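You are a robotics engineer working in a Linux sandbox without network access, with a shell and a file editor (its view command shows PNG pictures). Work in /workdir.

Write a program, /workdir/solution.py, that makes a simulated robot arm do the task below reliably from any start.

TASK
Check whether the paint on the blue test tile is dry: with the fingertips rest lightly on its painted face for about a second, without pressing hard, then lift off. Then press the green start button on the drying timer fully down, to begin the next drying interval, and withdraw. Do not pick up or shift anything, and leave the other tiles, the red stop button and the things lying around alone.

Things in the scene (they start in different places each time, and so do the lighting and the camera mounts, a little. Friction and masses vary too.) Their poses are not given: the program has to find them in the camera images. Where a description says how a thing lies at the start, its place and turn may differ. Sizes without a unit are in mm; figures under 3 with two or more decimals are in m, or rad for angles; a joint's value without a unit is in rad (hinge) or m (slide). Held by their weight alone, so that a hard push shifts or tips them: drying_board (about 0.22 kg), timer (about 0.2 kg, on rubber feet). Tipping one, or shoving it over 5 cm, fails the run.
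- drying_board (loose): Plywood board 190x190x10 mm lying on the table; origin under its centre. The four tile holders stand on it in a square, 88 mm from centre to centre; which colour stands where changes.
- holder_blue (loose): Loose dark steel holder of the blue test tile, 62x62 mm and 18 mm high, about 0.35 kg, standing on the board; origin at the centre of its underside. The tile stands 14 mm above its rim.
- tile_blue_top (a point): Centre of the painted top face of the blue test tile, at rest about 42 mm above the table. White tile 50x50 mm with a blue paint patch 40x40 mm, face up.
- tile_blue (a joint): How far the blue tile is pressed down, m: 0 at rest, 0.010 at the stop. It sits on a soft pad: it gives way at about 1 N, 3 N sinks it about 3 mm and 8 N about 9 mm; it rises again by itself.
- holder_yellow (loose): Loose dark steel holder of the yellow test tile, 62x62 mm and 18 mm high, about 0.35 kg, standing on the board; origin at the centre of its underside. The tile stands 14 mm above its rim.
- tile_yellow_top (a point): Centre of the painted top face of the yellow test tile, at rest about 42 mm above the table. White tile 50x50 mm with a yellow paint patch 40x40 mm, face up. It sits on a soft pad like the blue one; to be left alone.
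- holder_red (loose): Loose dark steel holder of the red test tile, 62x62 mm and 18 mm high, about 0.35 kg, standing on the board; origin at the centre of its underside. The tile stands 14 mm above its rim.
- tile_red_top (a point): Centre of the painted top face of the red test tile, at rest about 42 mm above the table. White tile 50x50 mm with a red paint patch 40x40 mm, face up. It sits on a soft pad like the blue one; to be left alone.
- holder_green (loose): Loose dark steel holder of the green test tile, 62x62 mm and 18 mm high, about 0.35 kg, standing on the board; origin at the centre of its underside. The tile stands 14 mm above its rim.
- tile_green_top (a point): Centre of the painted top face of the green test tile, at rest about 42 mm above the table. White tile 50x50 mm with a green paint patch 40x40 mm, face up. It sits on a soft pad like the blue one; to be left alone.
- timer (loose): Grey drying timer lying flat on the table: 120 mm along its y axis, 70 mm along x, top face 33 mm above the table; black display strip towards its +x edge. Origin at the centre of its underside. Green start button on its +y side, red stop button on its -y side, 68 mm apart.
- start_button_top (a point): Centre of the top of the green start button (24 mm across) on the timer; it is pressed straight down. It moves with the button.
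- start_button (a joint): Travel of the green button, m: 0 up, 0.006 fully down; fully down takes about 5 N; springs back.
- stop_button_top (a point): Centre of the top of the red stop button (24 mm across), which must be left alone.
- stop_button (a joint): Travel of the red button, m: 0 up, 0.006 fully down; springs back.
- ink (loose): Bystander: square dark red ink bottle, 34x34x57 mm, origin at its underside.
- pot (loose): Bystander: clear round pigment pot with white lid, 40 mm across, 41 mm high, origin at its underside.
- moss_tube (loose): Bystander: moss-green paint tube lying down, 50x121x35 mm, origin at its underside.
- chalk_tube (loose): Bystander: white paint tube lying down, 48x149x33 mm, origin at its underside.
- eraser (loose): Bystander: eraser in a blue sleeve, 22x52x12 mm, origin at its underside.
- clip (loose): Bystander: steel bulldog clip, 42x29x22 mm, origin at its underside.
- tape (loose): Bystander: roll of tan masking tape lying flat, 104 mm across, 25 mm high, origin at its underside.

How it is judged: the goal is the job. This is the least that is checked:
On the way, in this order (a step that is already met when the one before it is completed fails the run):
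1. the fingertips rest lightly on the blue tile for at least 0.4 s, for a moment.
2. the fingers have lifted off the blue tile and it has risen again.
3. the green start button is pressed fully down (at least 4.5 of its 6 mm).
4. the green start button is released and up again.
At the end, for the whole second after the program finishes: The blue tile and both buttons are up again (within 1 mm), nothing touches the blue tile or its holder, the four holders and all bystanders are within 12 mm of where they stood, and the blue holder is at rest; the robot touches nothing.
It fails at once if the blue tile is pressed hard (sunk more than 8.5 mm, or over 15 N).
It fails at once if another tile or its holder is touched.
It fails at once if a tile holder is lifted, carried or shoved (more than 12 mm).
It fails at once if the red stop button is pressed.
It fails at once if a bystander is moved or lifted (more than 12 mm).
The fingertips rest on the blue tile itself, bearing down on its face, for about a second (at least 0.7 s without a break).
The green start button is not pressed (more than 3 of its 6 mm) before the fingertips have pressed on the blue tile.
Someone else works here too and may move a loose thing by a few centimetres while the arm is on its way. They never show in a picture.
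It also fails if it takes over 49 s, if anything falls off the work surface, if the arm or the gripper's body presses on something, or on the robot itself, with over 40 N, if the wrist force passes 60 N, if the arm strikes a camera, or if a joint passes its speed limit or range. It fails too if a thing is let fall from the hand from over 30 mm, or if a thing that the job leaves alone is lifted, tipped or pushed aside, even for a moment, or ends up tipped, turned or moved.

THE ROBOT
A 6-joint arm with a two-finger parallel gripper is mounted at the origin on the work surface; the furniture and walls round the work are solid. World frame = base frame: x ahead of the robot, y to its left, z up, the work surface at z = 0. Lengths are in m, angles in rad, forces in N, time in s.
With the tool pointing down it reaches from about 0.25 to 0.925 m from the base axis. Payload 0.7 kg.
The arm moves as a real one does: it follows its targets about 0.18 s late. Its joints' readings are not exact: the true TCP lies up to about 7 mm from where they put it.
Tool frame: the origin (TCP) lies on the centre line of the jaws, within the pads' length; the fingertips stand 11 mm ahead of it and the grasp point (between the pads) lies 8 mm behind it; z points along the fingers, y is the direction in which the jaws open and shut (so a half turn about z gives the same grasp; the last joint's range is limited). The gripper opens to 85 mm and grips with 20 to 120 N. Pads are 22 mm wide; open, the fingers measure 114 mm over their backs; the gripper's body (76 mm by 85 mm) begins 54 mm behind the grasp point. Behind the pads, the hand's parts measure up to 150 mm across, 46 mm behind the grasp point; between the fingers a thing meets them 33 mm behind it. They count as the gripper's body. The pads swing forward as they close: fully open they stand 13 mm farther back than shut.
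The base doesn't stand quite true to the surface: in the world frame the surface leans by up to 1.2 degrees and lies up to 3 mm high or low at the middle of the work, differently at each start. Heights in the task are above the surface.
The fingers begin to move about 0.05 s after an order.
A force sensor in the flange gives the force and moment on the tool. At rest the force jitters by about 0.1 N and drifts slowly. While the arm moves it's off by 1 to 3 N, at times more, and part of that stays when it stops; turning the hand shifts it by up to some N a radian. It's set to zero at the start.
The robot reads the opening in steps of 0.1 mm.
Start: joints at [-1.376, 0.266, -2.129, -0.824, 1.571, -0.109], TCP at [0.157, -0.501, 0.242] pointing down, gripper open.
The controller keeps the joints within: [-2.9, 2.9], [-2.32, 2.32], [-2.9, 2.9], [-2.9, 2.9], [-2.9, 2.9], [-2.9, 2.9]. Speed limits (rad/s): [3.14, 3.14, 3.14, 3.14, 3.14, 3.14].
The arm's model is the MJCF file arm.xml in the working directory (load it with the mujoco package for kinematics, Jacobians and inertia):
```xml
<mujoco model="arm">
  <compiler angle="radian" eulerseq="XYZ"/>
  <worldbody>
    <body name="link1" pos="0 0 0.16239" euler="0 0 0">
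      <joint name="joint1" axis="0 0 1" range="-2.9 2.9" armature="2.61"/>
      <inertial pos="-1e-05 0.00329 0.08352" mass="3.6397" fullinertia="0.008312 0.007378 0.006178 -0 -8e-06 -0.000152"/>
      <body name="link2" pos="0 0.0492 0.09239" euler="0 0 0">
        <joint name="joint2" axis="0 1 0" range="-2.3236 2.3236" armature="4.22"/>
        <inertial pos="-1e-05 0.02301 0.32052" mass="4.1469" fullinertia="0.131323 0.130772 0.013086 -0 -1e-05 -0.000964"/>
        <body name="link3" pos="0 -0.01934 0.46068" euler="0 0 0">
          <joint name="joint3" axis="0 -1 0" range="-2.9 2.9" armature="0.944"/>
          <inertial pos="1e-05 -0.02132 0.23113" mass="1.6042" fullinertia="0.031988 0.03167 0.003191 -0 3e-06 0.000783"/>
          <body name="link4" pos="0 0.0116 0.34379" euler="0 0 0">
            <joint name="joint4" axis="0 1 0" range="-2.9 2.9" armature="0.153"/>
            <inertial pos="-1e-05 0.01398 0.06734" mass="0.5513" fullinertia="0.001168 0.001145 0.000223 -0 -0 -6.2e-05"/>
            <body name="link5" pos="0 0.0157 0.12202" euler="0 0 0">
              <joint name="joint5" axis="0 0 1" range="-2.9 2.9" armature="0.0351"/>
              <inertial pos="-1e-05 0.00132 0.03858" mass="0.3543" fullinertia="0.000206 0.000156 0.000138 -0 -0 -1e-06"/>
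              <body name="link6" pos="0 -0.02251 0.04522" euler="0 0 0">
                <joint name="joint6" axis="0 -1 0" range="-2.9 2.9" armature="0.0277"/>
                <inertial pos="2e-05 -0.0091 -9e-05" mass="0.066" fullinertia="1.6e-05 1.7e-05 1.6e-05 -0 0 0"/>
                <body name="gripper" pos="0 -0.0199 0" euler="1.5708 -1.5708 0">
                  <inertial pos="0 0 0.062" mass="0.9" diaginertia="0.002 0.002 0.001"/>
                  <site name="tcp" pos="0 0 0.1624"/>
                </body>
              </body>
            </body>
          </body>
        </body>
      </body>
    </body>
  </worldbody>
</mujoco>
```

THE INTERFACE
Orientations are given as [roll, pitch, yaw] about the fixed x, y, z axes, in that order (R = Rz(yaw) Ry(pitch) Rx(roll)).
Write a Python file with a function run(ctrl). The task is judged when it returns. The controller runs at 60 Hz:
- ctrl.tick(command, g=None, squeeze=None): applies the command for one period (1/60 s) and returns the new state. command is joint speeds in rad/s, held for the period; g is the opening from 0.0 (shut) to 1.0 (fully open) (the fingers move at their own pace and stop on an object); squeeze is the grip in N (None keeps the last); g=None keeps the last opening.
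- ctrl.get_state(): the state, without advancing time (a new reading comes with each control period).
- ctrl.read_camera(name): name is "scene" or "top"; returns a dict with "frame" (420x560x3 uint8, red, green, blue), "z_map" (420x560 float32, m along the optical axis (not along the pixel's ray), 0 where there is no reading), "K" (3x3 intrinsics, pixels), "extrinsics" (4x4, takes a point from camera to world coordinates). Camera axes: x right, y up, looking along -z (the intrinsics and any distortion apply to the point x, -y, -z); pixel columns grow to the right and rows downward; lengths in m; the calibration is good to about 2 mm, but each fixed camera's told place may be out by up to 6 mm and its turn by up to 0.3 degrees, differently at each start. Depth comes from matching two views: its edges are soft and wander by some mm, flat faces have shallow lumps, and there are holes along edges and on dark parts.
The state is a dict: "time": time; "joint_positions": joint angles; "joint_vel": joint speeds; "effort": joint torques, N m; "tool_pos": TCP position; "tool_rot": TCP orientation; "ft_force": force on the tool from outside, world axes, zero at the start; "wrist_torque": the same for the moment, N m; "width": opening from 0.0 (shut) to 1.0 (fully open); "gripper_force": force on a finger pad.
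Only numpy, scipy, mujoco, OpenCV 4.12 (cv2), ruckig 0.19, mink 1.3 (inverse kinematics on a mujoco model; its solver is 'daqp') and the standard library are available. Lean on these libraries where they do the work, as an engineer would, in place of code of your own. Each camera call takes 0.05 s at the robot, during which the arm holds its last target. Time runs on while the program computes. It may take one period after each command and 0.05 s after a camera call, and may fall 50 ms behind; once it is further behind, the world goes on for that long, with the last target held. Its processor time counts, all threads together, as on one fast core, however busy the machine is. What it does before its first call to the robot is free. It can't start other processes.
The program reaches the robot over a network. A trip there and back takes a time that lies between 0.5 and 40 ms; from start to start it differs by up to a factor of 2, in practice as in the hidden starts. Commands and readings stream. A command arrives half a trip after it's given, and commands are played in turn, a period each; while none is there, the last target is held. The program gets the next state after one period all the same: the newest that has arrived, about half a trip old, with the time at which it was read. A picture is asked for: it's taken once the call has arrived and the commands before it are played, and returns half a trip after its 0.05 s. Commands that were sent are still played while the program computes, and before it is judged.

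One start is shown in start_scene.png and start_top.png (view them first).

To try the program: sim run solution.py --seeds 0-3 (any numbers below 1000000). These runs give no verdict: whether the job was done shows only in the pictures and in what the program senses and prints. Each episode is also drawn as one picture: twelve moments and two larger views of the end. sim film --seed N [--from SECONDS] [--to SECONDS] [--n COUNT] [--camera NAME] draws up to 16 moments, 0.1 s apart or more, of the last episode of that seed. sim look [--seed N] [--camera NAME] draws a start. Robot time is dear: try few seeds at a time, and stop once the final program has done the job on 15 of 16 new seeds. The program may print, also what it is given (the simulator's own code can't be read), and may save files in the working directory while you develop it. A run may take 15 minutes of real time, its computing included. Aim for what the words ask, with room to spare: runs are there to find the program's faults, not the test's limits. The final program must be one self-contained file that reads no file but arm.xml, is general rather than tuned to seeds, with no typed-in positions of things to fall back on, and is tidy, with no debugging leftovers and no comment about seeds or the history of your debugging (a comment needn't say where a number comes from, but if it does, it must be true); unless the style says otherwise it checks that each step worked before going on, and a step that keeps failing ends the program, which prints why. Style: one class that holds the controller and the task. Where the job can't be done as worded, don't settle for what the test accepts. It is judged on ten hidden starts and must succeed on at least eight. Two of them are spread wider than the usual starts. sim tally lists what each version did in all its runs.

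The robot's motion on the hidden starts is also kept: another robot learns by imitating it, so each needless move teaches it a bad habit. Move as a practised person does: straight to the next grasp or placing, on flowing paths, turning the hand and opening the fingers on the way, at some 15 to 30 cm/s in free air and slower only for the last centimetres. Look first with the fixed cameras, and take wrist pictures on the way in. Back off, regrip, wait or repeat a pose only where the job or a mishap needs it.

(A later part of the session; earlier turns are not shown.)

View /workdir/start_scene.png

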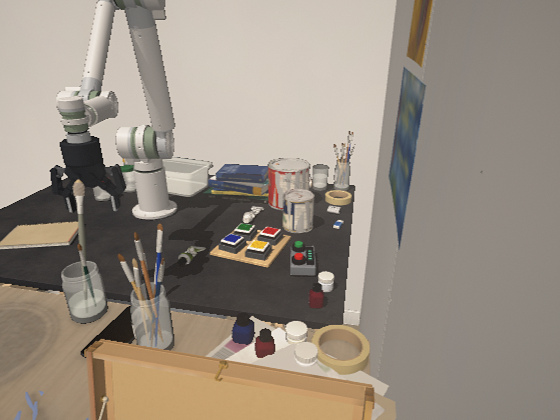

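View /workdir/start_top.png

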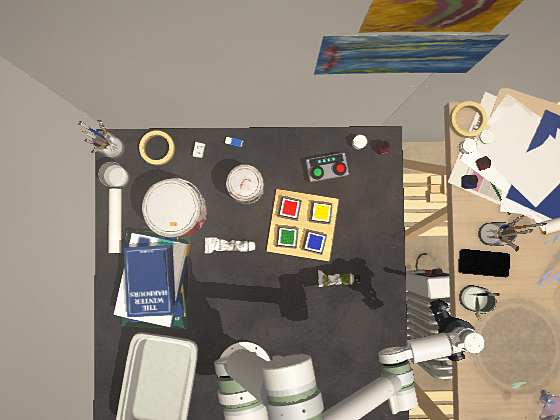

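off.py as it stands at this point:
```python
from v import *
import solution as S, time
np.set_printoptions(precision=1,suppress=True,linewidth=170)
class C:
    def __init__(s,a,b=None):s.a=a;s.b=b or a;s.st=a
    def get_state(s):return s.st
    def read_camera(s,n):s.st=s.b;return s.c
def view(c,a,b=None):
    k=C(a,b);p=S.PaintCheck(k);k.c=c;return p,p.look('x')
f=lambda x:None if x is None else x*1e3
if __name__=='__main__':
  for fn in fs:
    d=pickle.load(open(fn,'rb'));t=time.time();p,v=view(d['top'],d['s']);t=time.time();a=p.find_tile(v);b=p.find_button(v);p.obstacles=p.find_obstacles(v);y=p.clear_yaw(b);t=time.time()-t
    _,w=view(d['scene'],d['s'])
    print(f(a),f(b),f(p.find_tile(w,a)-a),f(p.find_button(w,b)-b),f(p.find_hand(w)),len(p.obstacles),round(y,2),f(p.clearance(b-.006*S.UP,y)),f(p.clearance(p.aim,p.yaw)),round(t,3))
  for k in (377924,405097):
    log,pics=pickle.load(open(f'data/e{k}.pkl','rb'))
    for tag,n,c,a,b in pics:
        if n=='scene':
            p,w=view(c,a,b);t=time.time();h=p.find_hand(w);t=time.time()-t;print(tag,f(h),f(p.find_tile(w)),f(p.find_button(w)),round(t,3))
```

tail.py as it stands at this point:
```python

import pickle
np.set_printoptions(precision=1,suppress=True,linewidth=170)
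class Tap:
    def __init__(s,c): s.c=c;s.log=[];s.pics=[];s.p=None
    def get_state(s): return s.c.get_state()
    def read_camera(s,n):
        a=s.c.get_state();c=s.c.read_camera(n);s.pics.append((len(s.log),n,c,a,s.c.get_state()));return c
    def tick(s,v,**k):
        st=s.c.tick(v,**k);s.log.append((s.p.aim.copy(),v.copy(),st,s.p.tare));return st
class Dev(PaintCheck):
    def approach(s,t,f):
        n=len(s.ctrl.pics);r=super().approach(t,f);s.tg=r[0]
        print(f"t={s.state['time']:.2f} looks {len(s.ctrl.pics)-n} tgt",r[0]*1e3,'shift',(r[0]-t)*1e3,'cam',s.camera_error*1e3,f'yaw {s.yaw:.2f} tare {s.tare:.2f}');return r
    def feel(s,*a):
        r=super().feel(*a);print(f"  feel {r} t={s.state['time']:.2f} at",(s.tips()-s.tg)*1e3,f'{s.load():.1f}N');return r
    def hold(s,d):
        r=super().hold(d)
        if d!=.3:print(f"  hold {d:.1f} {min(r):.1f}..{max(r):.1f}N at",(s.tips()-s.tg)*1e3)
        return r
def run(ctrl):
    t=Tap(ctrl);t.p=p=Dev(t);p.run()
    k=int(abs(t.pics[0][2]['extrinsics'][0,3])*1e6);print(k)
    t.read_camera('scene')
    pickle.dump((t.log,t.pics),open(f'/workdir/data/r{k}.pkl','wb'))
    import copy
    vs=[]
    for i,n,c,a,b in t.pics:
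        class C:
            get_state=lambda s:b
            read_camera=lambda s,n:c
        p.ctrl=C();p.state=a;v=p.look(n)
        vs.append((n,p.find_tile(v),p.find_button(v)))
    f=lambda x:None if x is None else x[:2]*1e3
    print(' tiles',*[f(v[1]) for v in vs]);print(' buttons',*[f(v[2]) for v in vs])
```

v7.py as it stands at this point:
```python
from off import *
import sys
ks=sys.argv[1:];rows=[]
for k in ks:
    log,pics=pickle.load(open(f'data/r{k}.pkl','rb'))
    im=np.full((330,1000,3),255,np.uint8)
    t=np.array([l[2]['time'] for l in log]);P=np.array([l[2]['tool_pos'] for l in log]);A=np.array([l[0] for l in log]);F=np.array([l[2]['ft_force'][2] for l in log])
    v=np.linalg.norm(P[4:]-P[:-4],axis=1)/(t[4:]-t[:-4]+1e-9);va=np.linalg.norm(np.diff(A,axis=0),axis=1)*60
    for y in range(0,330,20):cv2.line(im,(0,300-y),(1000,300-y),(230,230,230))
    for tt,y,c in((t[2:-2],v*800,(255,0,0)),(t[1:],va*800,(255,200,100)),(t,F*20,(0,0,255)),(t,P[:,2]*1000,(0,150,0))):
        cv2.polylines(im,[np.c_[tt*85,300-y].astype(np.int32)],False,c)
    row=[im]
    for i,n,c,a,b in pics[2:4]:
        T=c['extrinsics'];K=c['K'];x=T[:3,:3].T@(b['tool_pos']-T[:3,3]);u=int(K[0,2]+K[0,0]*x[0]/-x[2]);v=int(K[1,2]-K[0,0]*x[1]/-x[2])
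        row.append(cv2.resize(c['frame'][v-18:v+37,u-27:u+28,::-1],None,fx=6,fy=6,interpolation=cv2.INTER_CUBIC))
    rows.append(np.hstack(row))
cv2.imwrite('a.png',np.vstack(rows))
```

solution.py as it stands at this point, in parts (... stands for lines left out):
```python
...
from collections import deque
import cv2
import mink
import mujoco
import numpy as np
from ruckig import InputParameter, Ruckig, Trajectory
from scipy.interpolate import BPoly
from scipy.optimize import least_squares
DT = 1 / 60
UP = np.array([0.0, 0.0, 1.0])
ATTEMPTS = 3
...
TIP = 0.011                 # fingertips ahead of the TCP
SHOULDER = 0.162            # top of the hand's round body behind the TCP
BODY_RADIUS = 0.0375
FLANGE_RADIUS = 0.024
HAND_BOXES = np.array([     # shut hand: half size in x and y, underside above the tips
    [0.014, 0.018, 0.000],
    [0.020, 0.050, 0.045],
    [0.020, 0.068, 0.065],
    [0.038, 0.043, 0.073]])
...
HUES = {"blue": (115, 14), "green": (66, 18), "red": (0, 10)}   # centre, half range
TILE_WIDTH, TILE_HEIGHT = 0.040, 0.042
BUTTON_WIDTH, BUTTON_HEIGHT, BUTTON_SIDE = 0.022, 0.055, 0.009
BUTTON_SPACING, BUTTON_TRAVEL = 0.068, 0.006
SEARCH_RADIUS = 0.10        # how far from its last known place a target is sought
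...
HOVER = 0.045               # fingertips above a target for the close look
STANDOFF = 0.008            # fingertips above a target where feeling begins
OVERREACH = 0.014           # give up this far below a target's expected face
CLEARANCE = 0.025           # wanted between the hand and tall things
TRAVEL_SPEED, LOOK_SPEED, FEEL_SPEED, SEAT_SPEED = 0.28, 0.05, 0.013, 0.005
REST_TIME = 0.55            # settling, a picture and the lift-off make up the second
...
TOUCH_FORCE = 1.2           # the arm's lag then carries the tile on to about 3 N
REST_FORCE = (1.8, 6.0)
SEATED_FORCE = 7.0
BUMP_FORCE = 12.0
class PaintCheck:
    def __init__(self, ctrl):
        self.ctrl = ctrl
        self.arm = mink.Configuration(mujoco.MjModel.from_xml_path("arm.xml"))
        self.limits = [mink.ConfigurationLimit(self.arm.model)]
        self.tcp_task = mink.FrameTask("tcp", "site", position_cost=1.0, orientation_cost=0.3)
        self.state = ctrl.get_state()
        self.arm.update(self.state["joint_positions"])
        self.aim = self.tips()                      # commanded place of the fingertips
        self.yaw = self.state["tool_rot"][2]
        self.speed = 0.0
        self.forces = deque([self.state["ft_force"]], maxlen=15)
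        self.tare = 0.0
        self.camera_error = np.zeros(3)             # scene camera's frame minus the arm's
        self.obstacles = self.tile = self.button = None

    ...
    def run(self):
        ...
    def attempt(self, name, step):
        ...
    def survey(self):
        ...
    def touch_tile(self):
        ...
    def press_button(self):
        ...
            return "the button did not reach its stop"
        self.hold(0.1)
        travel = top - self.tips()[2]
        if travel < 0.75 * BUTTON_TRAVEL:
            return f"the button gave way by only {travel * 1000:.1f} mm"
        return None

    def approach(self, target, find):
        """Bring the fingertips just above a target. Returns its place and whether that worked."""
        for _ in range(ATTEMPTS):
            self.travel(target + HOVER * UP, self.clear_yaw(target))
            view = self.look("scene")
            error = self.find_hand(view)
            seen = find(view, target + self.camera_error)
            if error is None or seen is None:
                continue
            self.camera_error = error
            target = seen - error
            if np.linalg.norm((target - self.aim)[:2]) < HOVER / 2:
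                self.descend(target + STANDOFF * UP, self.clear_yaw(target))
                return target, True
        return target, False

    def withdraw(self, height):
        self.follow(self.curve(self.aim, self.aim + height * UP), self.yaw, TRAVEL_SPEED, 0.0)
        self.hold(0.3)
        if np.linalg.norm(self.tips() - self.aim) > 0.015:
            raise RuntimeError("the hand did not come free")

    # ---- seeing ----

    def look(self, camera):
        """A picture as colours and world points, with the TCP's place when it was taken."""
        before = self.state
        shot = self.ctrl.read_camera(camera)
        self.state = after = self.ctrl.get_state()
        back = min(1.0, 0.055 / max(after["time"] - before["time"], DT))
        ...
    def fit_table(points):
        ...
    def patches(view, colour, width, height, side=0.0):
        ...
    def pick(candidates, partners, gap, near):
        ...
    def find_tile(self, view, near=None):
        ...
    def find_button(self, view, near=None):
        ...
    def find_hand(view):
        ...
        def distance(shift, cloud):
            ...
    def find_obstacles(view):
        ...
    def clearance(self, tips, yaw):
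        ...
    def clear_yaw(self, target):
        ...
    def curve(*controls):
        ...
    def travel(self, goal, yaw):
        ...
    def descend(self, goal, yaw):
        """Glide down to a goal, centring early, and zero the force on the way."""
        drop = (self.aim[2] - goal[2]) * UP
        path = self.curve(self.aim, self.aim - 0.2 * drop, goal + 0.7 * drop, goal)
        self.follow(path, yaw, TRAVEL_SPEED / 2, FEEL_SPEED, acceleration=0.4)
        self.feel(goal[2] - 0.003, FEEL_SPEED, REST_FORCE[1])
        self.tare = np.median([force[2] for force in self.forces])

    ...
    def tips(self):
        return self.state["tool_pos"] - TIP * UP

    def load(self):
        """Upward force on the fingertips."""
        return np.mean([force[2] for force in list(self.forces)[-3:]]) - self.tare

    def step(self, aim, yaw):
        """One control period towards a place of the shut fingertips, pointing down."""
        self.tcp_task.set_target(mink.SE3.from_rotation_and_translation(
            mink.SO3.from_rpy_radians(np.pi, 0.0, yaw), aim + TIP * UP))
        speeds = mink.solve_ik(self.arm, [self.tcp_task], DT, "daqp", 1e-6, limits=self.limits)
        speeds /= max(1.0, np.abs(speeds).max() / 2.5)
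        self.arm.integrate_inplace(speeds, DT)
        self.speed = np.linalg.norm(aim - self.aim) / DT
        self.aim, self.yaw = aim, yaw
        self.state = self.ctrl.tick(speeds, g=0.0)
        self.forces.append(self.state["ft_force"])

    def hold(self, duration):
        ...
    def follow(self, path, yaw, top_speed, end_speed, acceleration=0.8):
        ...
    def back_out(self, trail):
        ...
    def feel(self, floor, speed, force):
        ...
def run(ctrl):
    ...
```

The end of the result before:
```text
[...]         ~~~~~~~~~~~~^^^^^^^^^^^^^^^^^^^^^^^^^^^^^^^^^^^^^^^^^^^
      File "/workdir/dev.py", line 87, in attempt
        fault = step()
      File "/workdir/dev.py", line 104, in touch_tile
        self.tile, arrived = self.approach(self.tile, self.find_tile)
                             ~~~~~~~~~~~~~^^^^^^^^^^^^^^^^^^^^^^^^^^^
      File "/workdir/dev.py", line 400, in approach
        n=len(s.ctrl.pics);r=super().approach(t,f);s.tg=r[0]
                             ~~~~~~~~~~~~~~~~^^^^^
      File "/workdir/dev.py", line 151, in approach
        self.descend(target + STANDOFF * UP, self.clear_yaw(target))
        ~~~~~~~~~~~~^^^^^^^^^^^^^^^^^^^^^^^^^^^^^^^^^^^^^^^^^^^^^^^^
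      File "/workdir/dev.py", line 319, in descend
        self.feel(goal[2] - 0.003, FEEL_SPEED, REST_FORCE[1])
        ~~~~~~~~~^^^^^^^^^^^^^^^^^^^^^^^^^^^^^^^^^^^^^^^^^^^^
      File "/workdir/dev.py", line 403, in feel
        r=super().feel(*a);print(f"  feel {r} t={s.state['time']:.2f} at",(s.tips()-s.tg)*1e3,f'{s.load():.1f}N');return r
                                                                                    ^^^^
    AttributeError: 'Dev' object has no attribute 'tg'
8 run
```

```bash
cd /workdir; sed -i 's/^class Dev(PaintCheck):/&\n    tg=np.zeros(3)/' tail.py; cat solution.py tail.py > dev.py; sim run dev.py --seeds 4 > o.txt; grep -v "feel False\|drawn\|printed" o.txt; grep -q Traceback o.txt || sim run dev.py --seeds 5-10 | grep -v "feel False\|drawn\|printed"
```

```text
seed 4: ran (10.4 s)
  peaks (forces smoothed over 0.04 s; joint_speed as a share of its limit): {'wrist_N': 15.83, 'joint_speed': 0.17}
    t=2.43 looks 1 tgt [ 441.8 -406.9   47.8] shift [11.8 -2.3  6.5] cam [-8.4 -4.2  2.3] yaw -1.27 tare 0.03
      feel True t=3.30 at [ 0.5 -0.6 -3.2] 1.4N
      hold 0.2 1.7..2.7N at [ 0.5 -0.6 -5.2]
      hold 0.3 2.8..3.2N at [ 0.5 -0.6 -5.5]
      hold 0.3 3.1..3.3N at [ 0.5 -0.6 -5.6]
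    t=6.65 looks 1 tgt [ 599.8 -129.2   55.7] shift [-1.2 -0.  -2. ] cam [-7.1 -4.5  4.5] yaw -1.27 tare 0.04
      feel True t=7.27 at [ 0.5  0.  -0.1] 1.8N
      feel True t=7.78 at [ 0.6 -0.  -5.8] 8.0N
      hold 0.1 9.3..12.1N at [ 0.7 -0.  -5.9]
    Touched the blue tile and pressed the start button.
    399122
     tiles [ 430.  -404.6] [ 433.4 -411.1] [ 437.2 -420.3] [ 432.9 -410.7] [ 432.9 -410.7]
     buttons [ 591.6 -127.9] [ 592.6 -132.9] [ 592.7 -133.3] [ 592.7 -133.7] [ 592.5 -133.8]
1 run
seed 5: ran (10.2 s, 0.08 s of it while the program computed)
  peaks (forces smoothed over 0.04 s; joint_speed as a share of its limit): {'wrist_N': 12.88, 'joint_speed': 0.22}
    t=2.36 looks 1 tgt [ 360.3 -353.4   35.1] shift [ 7.5 -2.1  1.6] cam [-5.  -2.5  0.5] yaw -1.27 tare 0.01
      feel True t=3.02 at [ 0.3 -0.4 -0.8] 1.4N
      hold 0.2 1.3..3.2N at [ 0.3 -0.3 -2.9]
      hold 0.3 3.1..3.4N at [ 0.3 -0.3 -3.2]
      hold 0.3 3.1..3.4N at [ 0.3 -0.3 -3.3]
    t=6.26 looks 1 tgt [ 629.  -243.3   50.7] shift [-1.3  1.   1.3] cam [-3.5 -4.1 -0.5] yaw -1.27 tare -0.12
      feel True t=6.94 at [ 0.4 -0.2 -0.8] 1.4N
      feel True t=7.49 at [ 0.6 -0.2 -6.6] 8.2N
      hold 0.1 9.0..9.8N at [ 0.7 -0.3 -6.6]
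    Touched the blue tile and pressed the start button.
    354361
     tiles [ 352.7 -351.3] [ 355.2 -355.9] [ 359.5 -366.1] [ 355.5 -356. ] [ 355.3 -355.7]
     buttons [ 624.4 -244.8] [ 625.3 -246.9] [ 625.3 -246.8] [ 625.5 -247.4] [ 624.8 -245.5]
seed 6: ran (10.69 s, 0.07 s of it while the program computed)
  peaks (forces smoothed over 0.04 s; joint_speed as a share of its limit): {'wrist_N': 11.07, 'joint_speed': 0.17}
    t=2.77 looks 1 tgt [ 496.  -319.6   43.4] shift [ 3.6  4.5 -0. ] cam [-4.  -4.7  3.1] yaw -1.27 tare 0.34
      feel True t=3.58 at [ 0.4 -0.3 -2.7] 1.3N
      hold 0.2 1.5..2.9N at [ 0.4 -0.3 -4.7]
      hold 0.3 2.8..3.1N at [ 0.4 -0.3 -5. ]
      hold 0.3 2.8..3.2N at [ 0.4 -0.3 -5.1]
    t=6.78 looks 1 tgt [631.5 -78.6  55.1] shift [-1.1  0.2 -1. ] cam [-2.8 -5.4  4.1] yaw -0.74 tare -0.25
      feel True t=7.44 at [ 0.5 -0.1 -0.8] 1.5N
      feel True t=8.01 at [ 0.6 -0.1 -6.8] 7.5N
      hold 0.1 8.1..9.7N at [ 0.8 -0.1 -6.8]
    Touched the blue tile and pressed the start button.
    385998
     tiles [ 492.4 -324.1] [ 491.9 -324.3] None [ 491.6 -323.8] [ 491.6 -324. ]
     buttons [629.7 -82.3] [628.4 -83. ] [628.5 -83.5] [628.6 -84. ] [627.1 -84.9]
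seed 7: ran (10.29 s, 0.06 s of it while the program computed)
  peaks (forces smoothed over 0.04 s; joint_speed as a share of its limit): {'wrist_N': 14.76, 'joint_speed': 0.26}
    t=3.06 looks 1 tgt [ 508.5 -201.4   40.2] shift [-0.5 -0.2 -1.1] cam [-4.  -1.2  1.6] yaw -1.27 tare -0.24
      feel True t=3.71 at [ 0.5 -0.1 -0.5] 1.3N
      hold 0.2 1.4..2.9N at [ 0.5 -0.1 -2.6]
      hold 0.3 3.1..3.3N at [ 0.5 -0.1 -2.9]
      hold 0.3 3.1..3.4N at [ 0.5 -0.1 -3. ]
    t=6.41 looks 1 tgt [ 632.1 -194.3   54.9] shift [-0.3  0.5  0.6] cam [-3.6 -2.6  1.1] yaw -1.27 tare 0.24
      feel True t=7.04 at [ 0.5 -0.2 -0.1] 1.3N
      feel True t=7.61 at [ 0.6 -0.2 -6. ] 7.7N
      hold 0.1 8.6..11.1N at [ 0.8 -0.1 -6.1]
    Touched the blue tile and pressed the start button.
    362633
     tiles [ 509.  -201.2] [ 504.5 -202.6] [ 505.2 -214.2] [ 503.6 -202.4] [ 503.6 -202.3]
     buttons [ 633.7 -195. ] [ 628.3 -196.4] [ 628.5 -196.1] [ 628.5 -197. ] [ 628.5 -197. ]
seed 8: ran (10.35 s, 0.05 s of it while the program computed)
  peaks (forces smoothed over 0.04 s; joint_speed as a share of its limit): {'wrist_N': 12.39, 'joint_speed': 0.25}
    t=2.62 looks 1 tgt [ 404.6 -267.9   42.8] shift [ 7.6  1.9 -0.1] cam [-1.7 -0.8 -4.7] yaw -1.27 tare -0.10
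      feel True t=3.41 at [ 0.4 -0.3 -2.3] 1.5N
      hold 0.2 1.8..3.1N at [ 0.4 -0.3 -4.4]
      hold 0.3 3.1..3.4N at [ 0.4 -0.3 -4.7]
      hold 0.3 3.2..3.5N at [ 0.4 -0.3 -4.8]
    t=6.42 looks 1 tgt [ 599.6 -170.1   54.2] shift [-1.7  1.5 -0.6] cam [ 0.3 -2.8 -4.2] yaw -1.27 tare 0.12
      feel True t=7.14 at [ 0.5 -0.2 -1.3] 1.4N
      feel True t=7.67 at [ 0.5 -0.2 -7.1] 7.2N
      hold 0.1 8.6..10.0N at [ 0.8 -0.3 -7.1]
    Touched the blue tile and pressed the start button.
    364480
     tiles [ 397.  -269.7] [ 402.9 -268.7] [ 403.3 -280. ] [ 402.4 -269.1] [ 402.4 -268.6]
     buttons [ 594.2 -174. ] [ 599.6 -172.6] [ 599.6 -172.4] [ 599.9 -172.9] [ 598.8 -171.8]
seed 9: ran (10.3 s, 0.08 s of it while the program computed)
  peaks (forces smoothed over 0.04 s; joint_speed as a share of its limit): {'wrist_N': 12.26, 'joint_speed': 0.19}
    t=2.34 looks 1 tgt [ 378.9 -395.7   44.7] shift [-2.4 -1.1 -0.5] cam [-7.5 -0.3  2.8] yaw -1.27 tare -0.29
      feel True t=3.09 at [ 0.3 -0.4 -1.8] 1.2N
      hold 0.2 1.4..2.6N at [ 0.3 -0.4 -3.9]
      hold 0.3 2.7..3.0N at [ 0.3 -0.4 -4.2]
      hold 0.3 2.8..3.0N at [ 0.3 -0.4 -4.3]
    t=6.38 looks 1 tgt [ 543.  -137.6   54. ] shift [ 0.7  1.9 -1.3] cam [-8.2 -2.3  4.1] yaw -1.27 tare -0.46
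      feel True t=7.08 at [ 0.5 -0.2 -1.1] 1.9N
      feel True t=7.59 at [ 0.5 -0.2 -6.9] 7.5N
      hold 0.1 8.6..10.4N at [ 0.8 -0.3 -6.9]
    Touched the blue tile and pressed the start button.
    374361
     tiles [ 381.3 -394.6] [ 371.3 -396. ] [ 375.8 -404.8] [ 370.9 -395.8] [ 370.9 -395.8]
     buttons [ 545.9 -139.1] [ 534.8 -139.7] [ 534.8 -139.7] [ 534.8 -139.9] [ 532.8 -139.3]
seed 10: ran (10.67 s, 0.07 s of it while the program computed)
  peaks (forces smoothed over 0.04 s; joint_speed as a share of its limit): {'wrist_N': 12.23, 'joint_speed': 0.18}
    t=2.89 looks 1 tgt [ 499.3 -263.5   41.1] shift [ 3.4 -3.   1.1] cam [-0.7  2.   4.1] yaw -1.27 tare -0.38
      feel True t=3.61 at [ 0.5 -0.4 -1.3] 1.2N
      hold 0.2 1.6..3.6N at [ 0.5 -0.4 -3.4]
      hold 0.3 3.4..3.7N at [ 0.5 -0.4 -3.7]
      hold 0.3 3.6..3.8N at [ 0.5 -0.4 -3.8]
    t=6.69 looks 1 tgt [660.5 -85.4  53.8] shift [-0.9  0.8  0.1] cam [ 0.  -0.2  4.1] yaw -1.27 tare -0.09
      feel True t=7.38 at [ 0.5 -0.1 -0.8] 1.2N
      feel True t=7.97 at [ 0.6 -0.1 -6.9] 8.1N
      hold 0.1 8.7..9.8N at [ 0.8 -0.1 -6.9]
    Touched the blue tile and pressed the start button.
    389729
     tiles [ 495.9 -260.4] [ 498.6 -261.5] [ 501.2 -271.8] [ 498.  -260.5] [ 498.1 -260.8]
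     buttons [657.2 -85.3] [659.8 -85. ] [660.7 -84.3] [660.5 -85.6] [659.2 -85.4]
6 run
```

```bash
cd /workdir; cat > v9.py <<'E'
from off import *
for k in (374361,385998):
    log,pics=pickle.load(open(f'data/r{k}.pkl','rb'))
    F=np.array([l[2]['ft_force'] for l in log]);i=F[:,2].argmax();a0=log[i][0]
    for l in log[i-44:i+30:2]:print(round(l[2]['time'],2),(l[0]-a0)*1e3,(l[2]['tool_pos']-a0-[0,0,.011])*1e3,l[2]['ft_force']-F[i-60:i-50].mean(0))
    print()
ims=[]
for fn in fs:
    d=pickle.load(open(fn,'rb'));log,pics=pickle.load(open(fn.replace('/g','/r'),'rb'))
    a=cv2.cvtColor(d['scene']['frame'],cv2.COLOR_RGB2GRAY);b=cv2.cvtColor(pics[-1][2]['frame'],cv2.COLOR_RGB2GRAY)
    ims.append(cv2.resize(np.dstack([a,a,b])[170:330,160:380],None,fx=2.2,fy=2.2))
ims+=[ims[0]*0]*2
cv2.imwrite('a.png',np.vstack([np.hstack(ims[i:i+4]) for i in (0,4,8)]))
E
python v9.py
```

View /workdir/a.png

```text
7.21 [  0.    0.  -11.4] [ 0.4 -0.2 -8.4] [-0.7  0.1  1.9]
7.24 [  0.    0.  -11.9] [ 0.5 -0.2 -8.8] [-1.2  0.7  1.6]
7.28 [  0.    0.  -12.3] [ 0.4 -0.2 -9.2] [-1.1  0.5  2.3]
7.31 [  0.    0.  -12.7] [ 0.5 -0.2 -9.6] [-1.6  0.1  2.6]
7.34 [  0.    0.  -12.9] [  0.4  -0.2 -10.1] [-1.5  0.2  3.1]
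7.38 [  0.    0.  -13.1] [  0.4  -0.2 -10.5] [-1.4 -0.2  3.2]
7.41 [  0.    0.  -13.2] [  0.4  -0.2 -10.9] [-1.9  0.4  3.6]
7.44 [  0.    0.  -13.4] [  0.4  -0.2 -11.3] [-2.3  0.4  3.5]
7.47 [  0.    0.  -13.6] [  0.4  -0.2 -11.7] [-2.6  0.2  3.7]
7.51 [  0.    0.  -13.7] [  0.4  -0.2 -12. ] [-2.3  0.2  3.9]
7.54 [  0.    0.  -13.9] [  0.4  -0.2 -12.2] [-2.4  0.1  4.1]
7.58 [  0.    0.  -14.1] [  0.5  -0.2 -12.4] [-3.4  0.8  7. ]
7.61 [  0.    0.  -14.2] [  0.6  -0.2 -12.4] [-3.1  1.4  7.9]
7.64 [  0.    0.  -14.2] [  0.7  -0.2 -12.5] [-3.3  1.8  8.1]
7.67 [  0.    0.  -14.2] [  0.8  -0.3 -12.5] [-3.6  2.1  9.4]
7.71 [  0.    0.  -14.2] [  0.9  -0.3 -12.5] [-3.6  2.6  9.9]
7.74 [  0.   0. -14.] [  0.9  -0.3 -12.5] [-3.7  2.4 10.4]
7.78 [  0.    0.  -13.6] [  1.   -0.3 -12.5] [-3.9  2.5 10.7]
7.81 [  0.    0.  -12.6] [  1.   -0.3 -12.5] [-4.1  2.4 10.7]
7.84 [ -0.    0.  -10.8] [  1.   -0.3 -12.5] [-3.7  2.5 10.7]
7.88 [-0.   0.  -8.1] [  1.   -0.3 -12.5] [-3.7  2.6 10.7]
7.91 [ 0.   0.  -4.5] [  1.   -0.3 -12.5] [-3.9  2.7 10.4]
7.94 [0. 0. 0.] [  1.   -0.3 -12.5] [-3.8  2.7 10.8]
7.97 [0.  0.  5.4] [  0.9  -0.3 -12.4] [-0.8  1.4  7.1]
8.01 [ 0.   0.  11.6] [  0.5  -0.2 -11.9] [ 3.  -1.2  3.1]
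8.04 [ 0.   0.  18.6] [  0.1  -0.  -10.5] [ 3.  -0.8  1.8]
8.07 [ 0.   0.  26.1] [-0.6  0.2 -8.3] [ 2.8 -0.4  0.7]
8.11 [ 0.   0.  33.9] [-1.4  0.5 -5.2] [-0.2  0.3 -1.7]
8.14 [ 0.   0.  41.7] [-2.1  0.8 -1. ] [ 0.3  0.3 -1.7]
8.18 [ 0.   0.  49.4] [-2.7  1.   4. ] [ 0.5 -0.3 -2. ]
8.21 [ 0.   0.  56.6] [-3.4  1.2  9.8] [ 1.4 -0.2 -1.9]
8.24 [ 0.   0.  63.3] [-3.9  1.4 16.2] [ 1.8  0.2 -1.8]
8.28 [ 0.   0.  69.1] [-4.   1.5 23.2] [ 1.  -0.6 -1.7]
8.31 [ 0.  0. 74.] [-3.7  1.4 30.6] [ 0.8  0.  -0.1]
8.34 [ 0.   0.  78.1] [-3.5  1.3 38. ] [ 1.2  0.1 -1.3]
8.38 [ 0.   0.  81.2] [-3.2  1.2 45.3] [ 0.7 -0.6 -0.9]
8.41 [ 0.   0.  83.4] [-2.9  1.  52.1] [-0.1  0.4 -1.7]

7.46 [0. 0. 4.] [ 0.5 -0.1  7. ] [-0.9  0.2  1.4]
7.49 [0.  0.  3.6] [ 0.5 -0.1  6.6] [-0.8  0.   1.5]
7.53 [0.  0.  3.2] [ 0.5 -0.1  6.2] [-1.   0.1  1.7]
7.56 [0.  0.  2.7] [ 0.5 -0.1  5.8] [-1.4 -0.2  1.7]
7.59 [0.  0.  2.3] [ 0.5 -0.1  5.4] [-1.9 -0.   2.7]
7.62 [0.  0.  1.9] [ 0.5 -0.1  5. ] [-1.4  0.5  2.7]
7.66 [0.  0.  1.4] [ 0.5 -0.1  4.5] [-1.7  0.8  3.3]
7.69 [0. 0. 1.] [ 0.5 -0.1  4.1] [-2.   1.   3.1]
7.72 [0.  0.  0.8] [ 0.5 -0.1  3.7] [-2.   0.8  3.6]
7.76 [0.  0.  0.7] [ 0.5 -0.1  3.2] [-1.9  0.4  3.4]
7.79 [0.  0.  0.5] [ 0.5 -0.1  2.8] [-2.2  0.5  4. ]
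7.83 [0.  0.  0.3] [ 0.5 -0.1  2.4] [-2.4  0.6  4. ]
7.86 [0.  0.  0.2] [ 0.4 -0.1  2.1] [-2.5  1.1  4. ]
7.89 [ 0.  0. -0.] [ 0.4 -0.1  1.8] [-3.2  1.2  4.7]
7.92 [ 0.   0.  -0.2] [ 0.4 -0.1  1.5] [-2.5  0.7  4.5]
7.96 [ 0.   0.  -0.3] [ 0.4 -0.1  1.3] [-3.   0.8  4.7]
7.99 [ 0.   0.  -0.5] [ 0.5 -0.1  1.2] [-4.3  1.4  7.2]
8.03 [ 0.   0.  -0.6] [ 0.6 -0.1  1.2] [-4.1  1.1  7.6]
8.06 [ 0.   0.  -0.6] [ 0.7 -0.1  1.2] [-4.1  1.3  7.9]
8.09 [ 0.   0.  -0.6] [ 0.8 -0.1  1.1] [-4.4  1.4  8.9]
8.12 [ 0.   0.  -0.6] [ 0.8 -0.2  1.1] [-4.7  1.2  9.5]
8.16 [ 0.   0.  -0.5] [ 0.9 -0.2  1.1] [-5.1  1.6 10. ]
8.19 [0. 0. 0.] [ 0.9 -0.2  1.1] [-5.1  1.3 10.3]
8.22 [0. 0. 1.] [ 0.9 -0.2  1.1] [-4.9  1.4  9.9]
8.26 [-0.   0.   2.8] [ 1.  -0.2  1.1] [-4.8  1.2  9.8]
8.29 [-0.   0.   5.5] [ 0.9 -0.2  1.1] [-4.9  1.1  9.6]
8.32 [ 0.  -0.   9.1] [ 0.9 -0.2  1.1] [-4.9  1.2 10. ]
8.36 [ 0.   0.  13.6] [ 0.9 -0.2  1.1] [-5.1  1.3  9.7]
8.39 [ 0.  0. 19.] [ 0.8 -0.2  1.2] [-1.6  0.6  6.4]
8.43 [ 0.   0.  25.2] [ 0.5 -0.1  1.8] [2.7 0.7 3.7]
8.46 [ 0.   0.  32.2] [0.1 0.  3.3] [2.1 0.2 2.7]
8.49 [ 0.   0.  39.7] [-0.5  0.1  5.6] [ 2.1 -0.   0.8]
8.53 [ 0.   0.  47.5] [-1.4  0.3  8.9] [-0.7  0.3 -1.5]
8.56 [ 0.   0.  55.3] [-2.2  0.5 13.2] [ 0.4  0.7 -0.8]
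8.59 [ 0.   0.  62.9] [-2.7  0.6 18.6] [-0.1 -0.2 -1. ]
8.62 [ 0.   0.  70.2] [-3.4  0.8 24.5] [-0.5 -0.2 -1.2]
8.66 [ 0.   0.  76.9] [-3.8  0.8 31.1] [-0.4 -0.4 -0.4]
```

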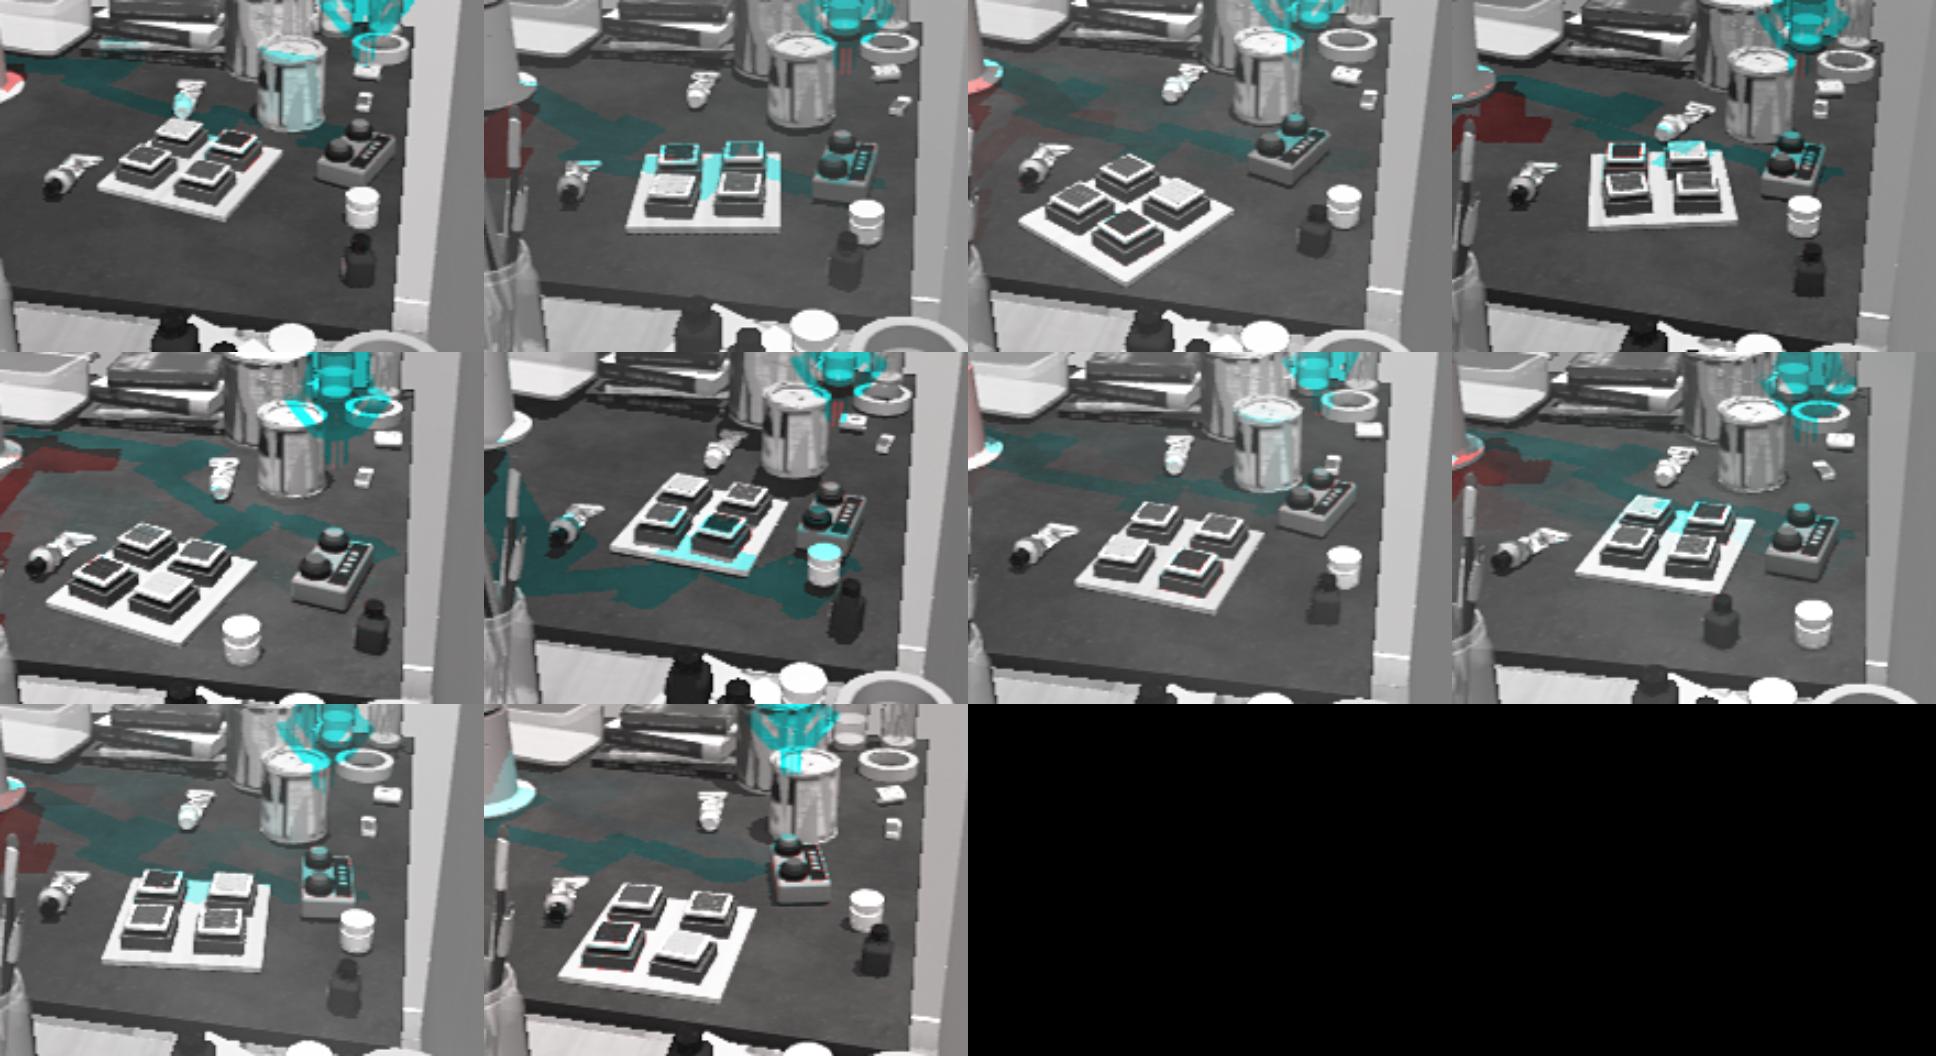

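```bash
cd /workdir; python - <<'E'
s=open('solution.py').read()
def r(a,b):
    global s
    assert a in s,a
    s=s.replace(a,b)
a=s.index('    def approach(');b=s.index('    def withdraw')
s=s[:a]+'''    def approach(self, target, find):
        """Bring the fingertips just above a target. Returns its place and whether that worked."""
        earlier = None
        for _ in range(ATTEMPTS):
            self.travel(target + HOVER * UP, self.clear_yaw(target))
            view = self.look("scene")
            error = self.find_hand(view)
            seen = find(view, target + self.camera_error)
            if error is None or seen is None:
                continue
            self.camera_error = error
            target = seen - error
            self.descend(target + STANDOFF * UP, self.clear_yaw(target))
            # Two sightings must agree, in case the target was being moved at the first.
            if self.agree(seen, earlier) or self.agree(seen, find(self.look("scene"), seen)):
                self.zero_force()
                return target, True
            earlier = seen
        return target, False

    @staticmethod
    def agree(place, other):
        return other is not None and np.linalg.norm(place - other) < 0.006

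'''+s[b:]
r('''centring early, and zero the force on the way."""''','''centring early."""''')
r('''        self.feel(goal[2] - 0.003, FEEL_SPEED, REST_FORCE[1])
        self.tare = np.median([force[2] for force in self.forces])
''','')
r('''    def step(self''','''    def zero_force(self):
        """Take the force's offset while creeping down through the last of the free air."""
        self.feel(self.aim[2] - 0.003, FEEL_SPEED, REST_FORCE[1])
        self.tare = np.median(self.forces)

    def step(self''')
r('deque([self.state["ft_force"]], maxlen=15)','deque([self.state["ft_force"][2]], maxlen=15)')
r('self.forces.append(self.state["ft_force"])','self.forces.append(self.state["ft_force"][2])')
r('np.mean([force[2] for force in list(self.forces)[-3:]])','np.mean(list(self.forces)[-3:])')
open('solution.py','w').write(s)
E
sed -i "s/^    tg=np.zeros(3)/&\n    def agree(s,a,b):\n        if b is not None: print('  confirm',(b-a)*1e3,'tip gap',(s.tips()-a+s.camera_error)[2].round(4))\n        return super().agree(a,b)/" tail.py
cat > inj.py <<'E'

class Dev(Dev):
    nt=nb=0
    def find_tile(s,v,near=None):
        r=super().find_tile(v,near);s.nt+=1
        if r is not None and s.nt<=MODE: r=r+OFF
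        return r
    def find_button(s,v,near=None):
        r=super().find_button(v,near);s.nb+=1
        if r is not None and s.nb<=MODE+1: r=r+OFF*[-1,-1,1]
        return r
E
(cat solution.py tail.py inj.py; echo "MODE=1;OFF=np.array([.028,-.03,0])") > dev.py; sim run dev.py --seeds 11 | grep -v "feel False\|drawn\|printed"
(cat solution.py tail.py inj.py; echo "MODE=2;OFF=np.array([.015,-.03,0])") > dev.py; sim run dev.py --seeds 12 | grep -v "feel False\|drawn\|printed"
(cat solution.py tail.py inj.py; echo "MODE=2;OFF=np.array([-.01,.03,0])") > dev.py; sim run dev.py --seeds 13 | grep -v "feel False\|drawn\|printed"
```

```text
seed 11: ran (10.82 s, 0.08 s of it while the program computed)
  peaks (forces smoothed over 0.04 s; joint_speed as a share of its limit): {'wrist_N': 11.11, 'joint_speed': 0.21}
      confirm [ 0.3 -0.8  0.1] tip gap 0.0133
    t=2.79 looks 2 tgt [ 414.6 -293.2   39.9] shift [-15.   32.1  -1.3] cam [-10.9  -2.5  -2.2] yaw -1.27 tare 0.27
      feel True t=3.52 at [ 0.4 -0.3 -1.7] 1.3N
      hold 0.2 1.6..2.8N at [ 0.4 -0.3 -3.7]
      hold 0.3 2.7..3.1N at [ 0.4 -0.3 -4. ]
      hold 0.3 3.0..3.3N at [ 0.4 -0.3 -4.1]
      confirm [-0.   0.5 -0.3] tip gap 0.0116
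    t=6.82 looks 2 tgt [ 636.4 -185.4   53.6] shift [ 25.8 -29.6   0.3] cam [-8.6 -3.4 -2.2] yaw -1.27 tare -0.06
      feel True t=7.48 at [ 0.8 -0.3 -0.4] 1.4N
      feel True t=8.12 at [ 1.2 -0.5 -6.3] 7.8N
      hold 0.1 8.0..9.5N at [ 1.4 -0.5 -6.3]
    Touched the blue tile and pressed the start button.
    341526
     tiles [ 401.6 -295.3] [ 403.7 -295.7] [ 404.  -296.6] [ 406.6 -305.3] [ 402.7 -295.1] [ 402.8 -295.6] [ 402.7 -295.1]
     buttons [ 624.8 -189.2] [ 627.8 -188.8] [ 627.8 -188.8] [ 627.8 -188.3] [ 627.8 -188.8] [ 627.8 -188.3] [ 627.3 -188.4]
1 run
seed 12: ran (13.07 s, 0.12 s of it while the program computed)
  peaks (forces smoothed over 0.04 s; joint_speed as a share of its limit): {'wrist_N': 12.64, 'joint_speed': 0.2}
      confirm [ 14.8 -30.   -0.1] tip gap 0.0174
      confirm [ 0.2 -0.8 -0.2] tip gap 0.0134
    t=3.92 looks 4 tgt [ 398.1 -298.7   42. ] shift [-9.1 25.  -0.8] cam [-4.9 -0.5 -4.2] yaw -1.27 tare -0.13
      feel True t=4.47 at [ 0.4 -0.4  0.6] 1.2N
      hold 0.2 1.5..2.5N at [ 0.4 -0.4 -1.4]
      hold 0.3 2.6..3.0N at [ 0.4 -0.4 -1.6]
      hold 0.3 2.9..3.1N at [ 0.4 -0.4 -1.7]
      confirm [ 15.  -29.4  -0.3] tip gap 0.0127
      confirm [-15.1  28.5   0.6] tip gap 0.0155
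      confirm [ 0.6 -2.4  0.2] tip gap 0.0119
    t=9.07 looks 4 tgt [ 631.1 -134.4   58.2] shift [ 10.6 -27.7   1.6] cam [-0.4 -2.1 -5.9] yaw -1.27 tare 0.32
      feel True t=9.75 at [ 1.  -0.3 -0.6] 1.7N
      feel True t=10.33 at [ 1.4 -0.4 -6.2] 7.2N
      hold 0.1 7.8..9.4N at [ 1.6 -0.5 -6.3]
    Touched the blue tile and pressed the start button.
    335735
     tiles [ 392.2 -293.7] [ 393.  -299.3] None [ 393.1 -299.2] [ 393.4 -300. ] [ 395.3 -308.4] [ 392.9 -298.3] [ 392.7 -298.1] [ 392.7 -298.3] [ 392.8 -298.1] [ 392.7 -298.2]
     buttons [ 630.2 -133.1] [ 630.6 -137.1] [ 630.6 -137.9] [ 630.6 -138. ] [ 630.6 -137.7] [ 630.6 -137.2] [ 630.6 -138. ] [ 630.6 -137.4] [ 630.7 -136.5] [ 631.3 -138.8] [ 630.3 -138.2]
1 run
seed 13: ran (13.39 s, 0.19 s of it while the program computed)
  peaks (forces smoothed over 0.04 s; joint_speed as a share of its limit): {'wrist_N': 12.05, 'joint_speed': 0.22}
      confirm [ 10.1 -30.4   0.3] tip gap 0.012
      confirm [-10.  30.   0.] tip gap 0.0152
      confirm [ 0.2 -0.6  0.5] tip gap 0.0114
    t=4.42 looks 4 tgt [ 519.4 -259.    40.9] shift [  9.2 -28.6  -5.7] cam [-4.5 -2.  -0.9] yaw -1.27 tare 0.29
      feel True t=5.20 at [ 0.5 -0.3 -2.3] 1.3N
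      hold 0.2 1.3..2.8N at [ 0.5 -0.3 -4.3]
      hold 0.3 2.8..3.0N at [ 0.5 -0.3 -4.6]
      hold 0.3 2.9..3.1N at [ 0.5 -0.3 -4.6]
      confirm [-11.2  28.6  -0.2] tip gap 0.0129
      confirm [ 10.  -30.4   0.2] tip gap 0.016
      confirm [-0.2 -0.4  0.4] tip gap 0.0124
    t=9.40 looks 4 tgt [ 647.8 -160.5   51.4] shift [-10.6  29.7  -1.7] cam [-3.8 -2.7  0.9] yaw -1.27 tare -0.01
      feel True t=9.98 at [ 0.4 -0.2  0.3] 1.2N
      feel True t=10.58 at [ 0.6 -0.3 -5.7] 7.5N
      hold 0.1 8.6..10.2N at [ 0.8 -0.3 -5.7]
    Touched the blue tile and pressed the start button.
    397188
     tiles [ 520.2 -260.3] [ 514.9 -261. ] [ 515.  -261.5] [ 514.9 -261. ] [ 515.1 -261.6] [ 516.7 -271. ] [ 514.1 -261.3] [ 514. -261.] [ 514.1 -261.1] [ 514.1 -261.2] [ 514.1 -261.4]
     buttons [ 649.2 -160.1] [ 643.9 -162.2] [ 644.2 -162.9] [ 644.1 -161.9] [ 644.2 -163.4] [ 643.9 -162.2] [ 644.  -163.5] [ 642.8 -164.9] [ 643.9 -163.1] [ 643.8 -163.5] [ 643.7 -163.8]
1 run
```

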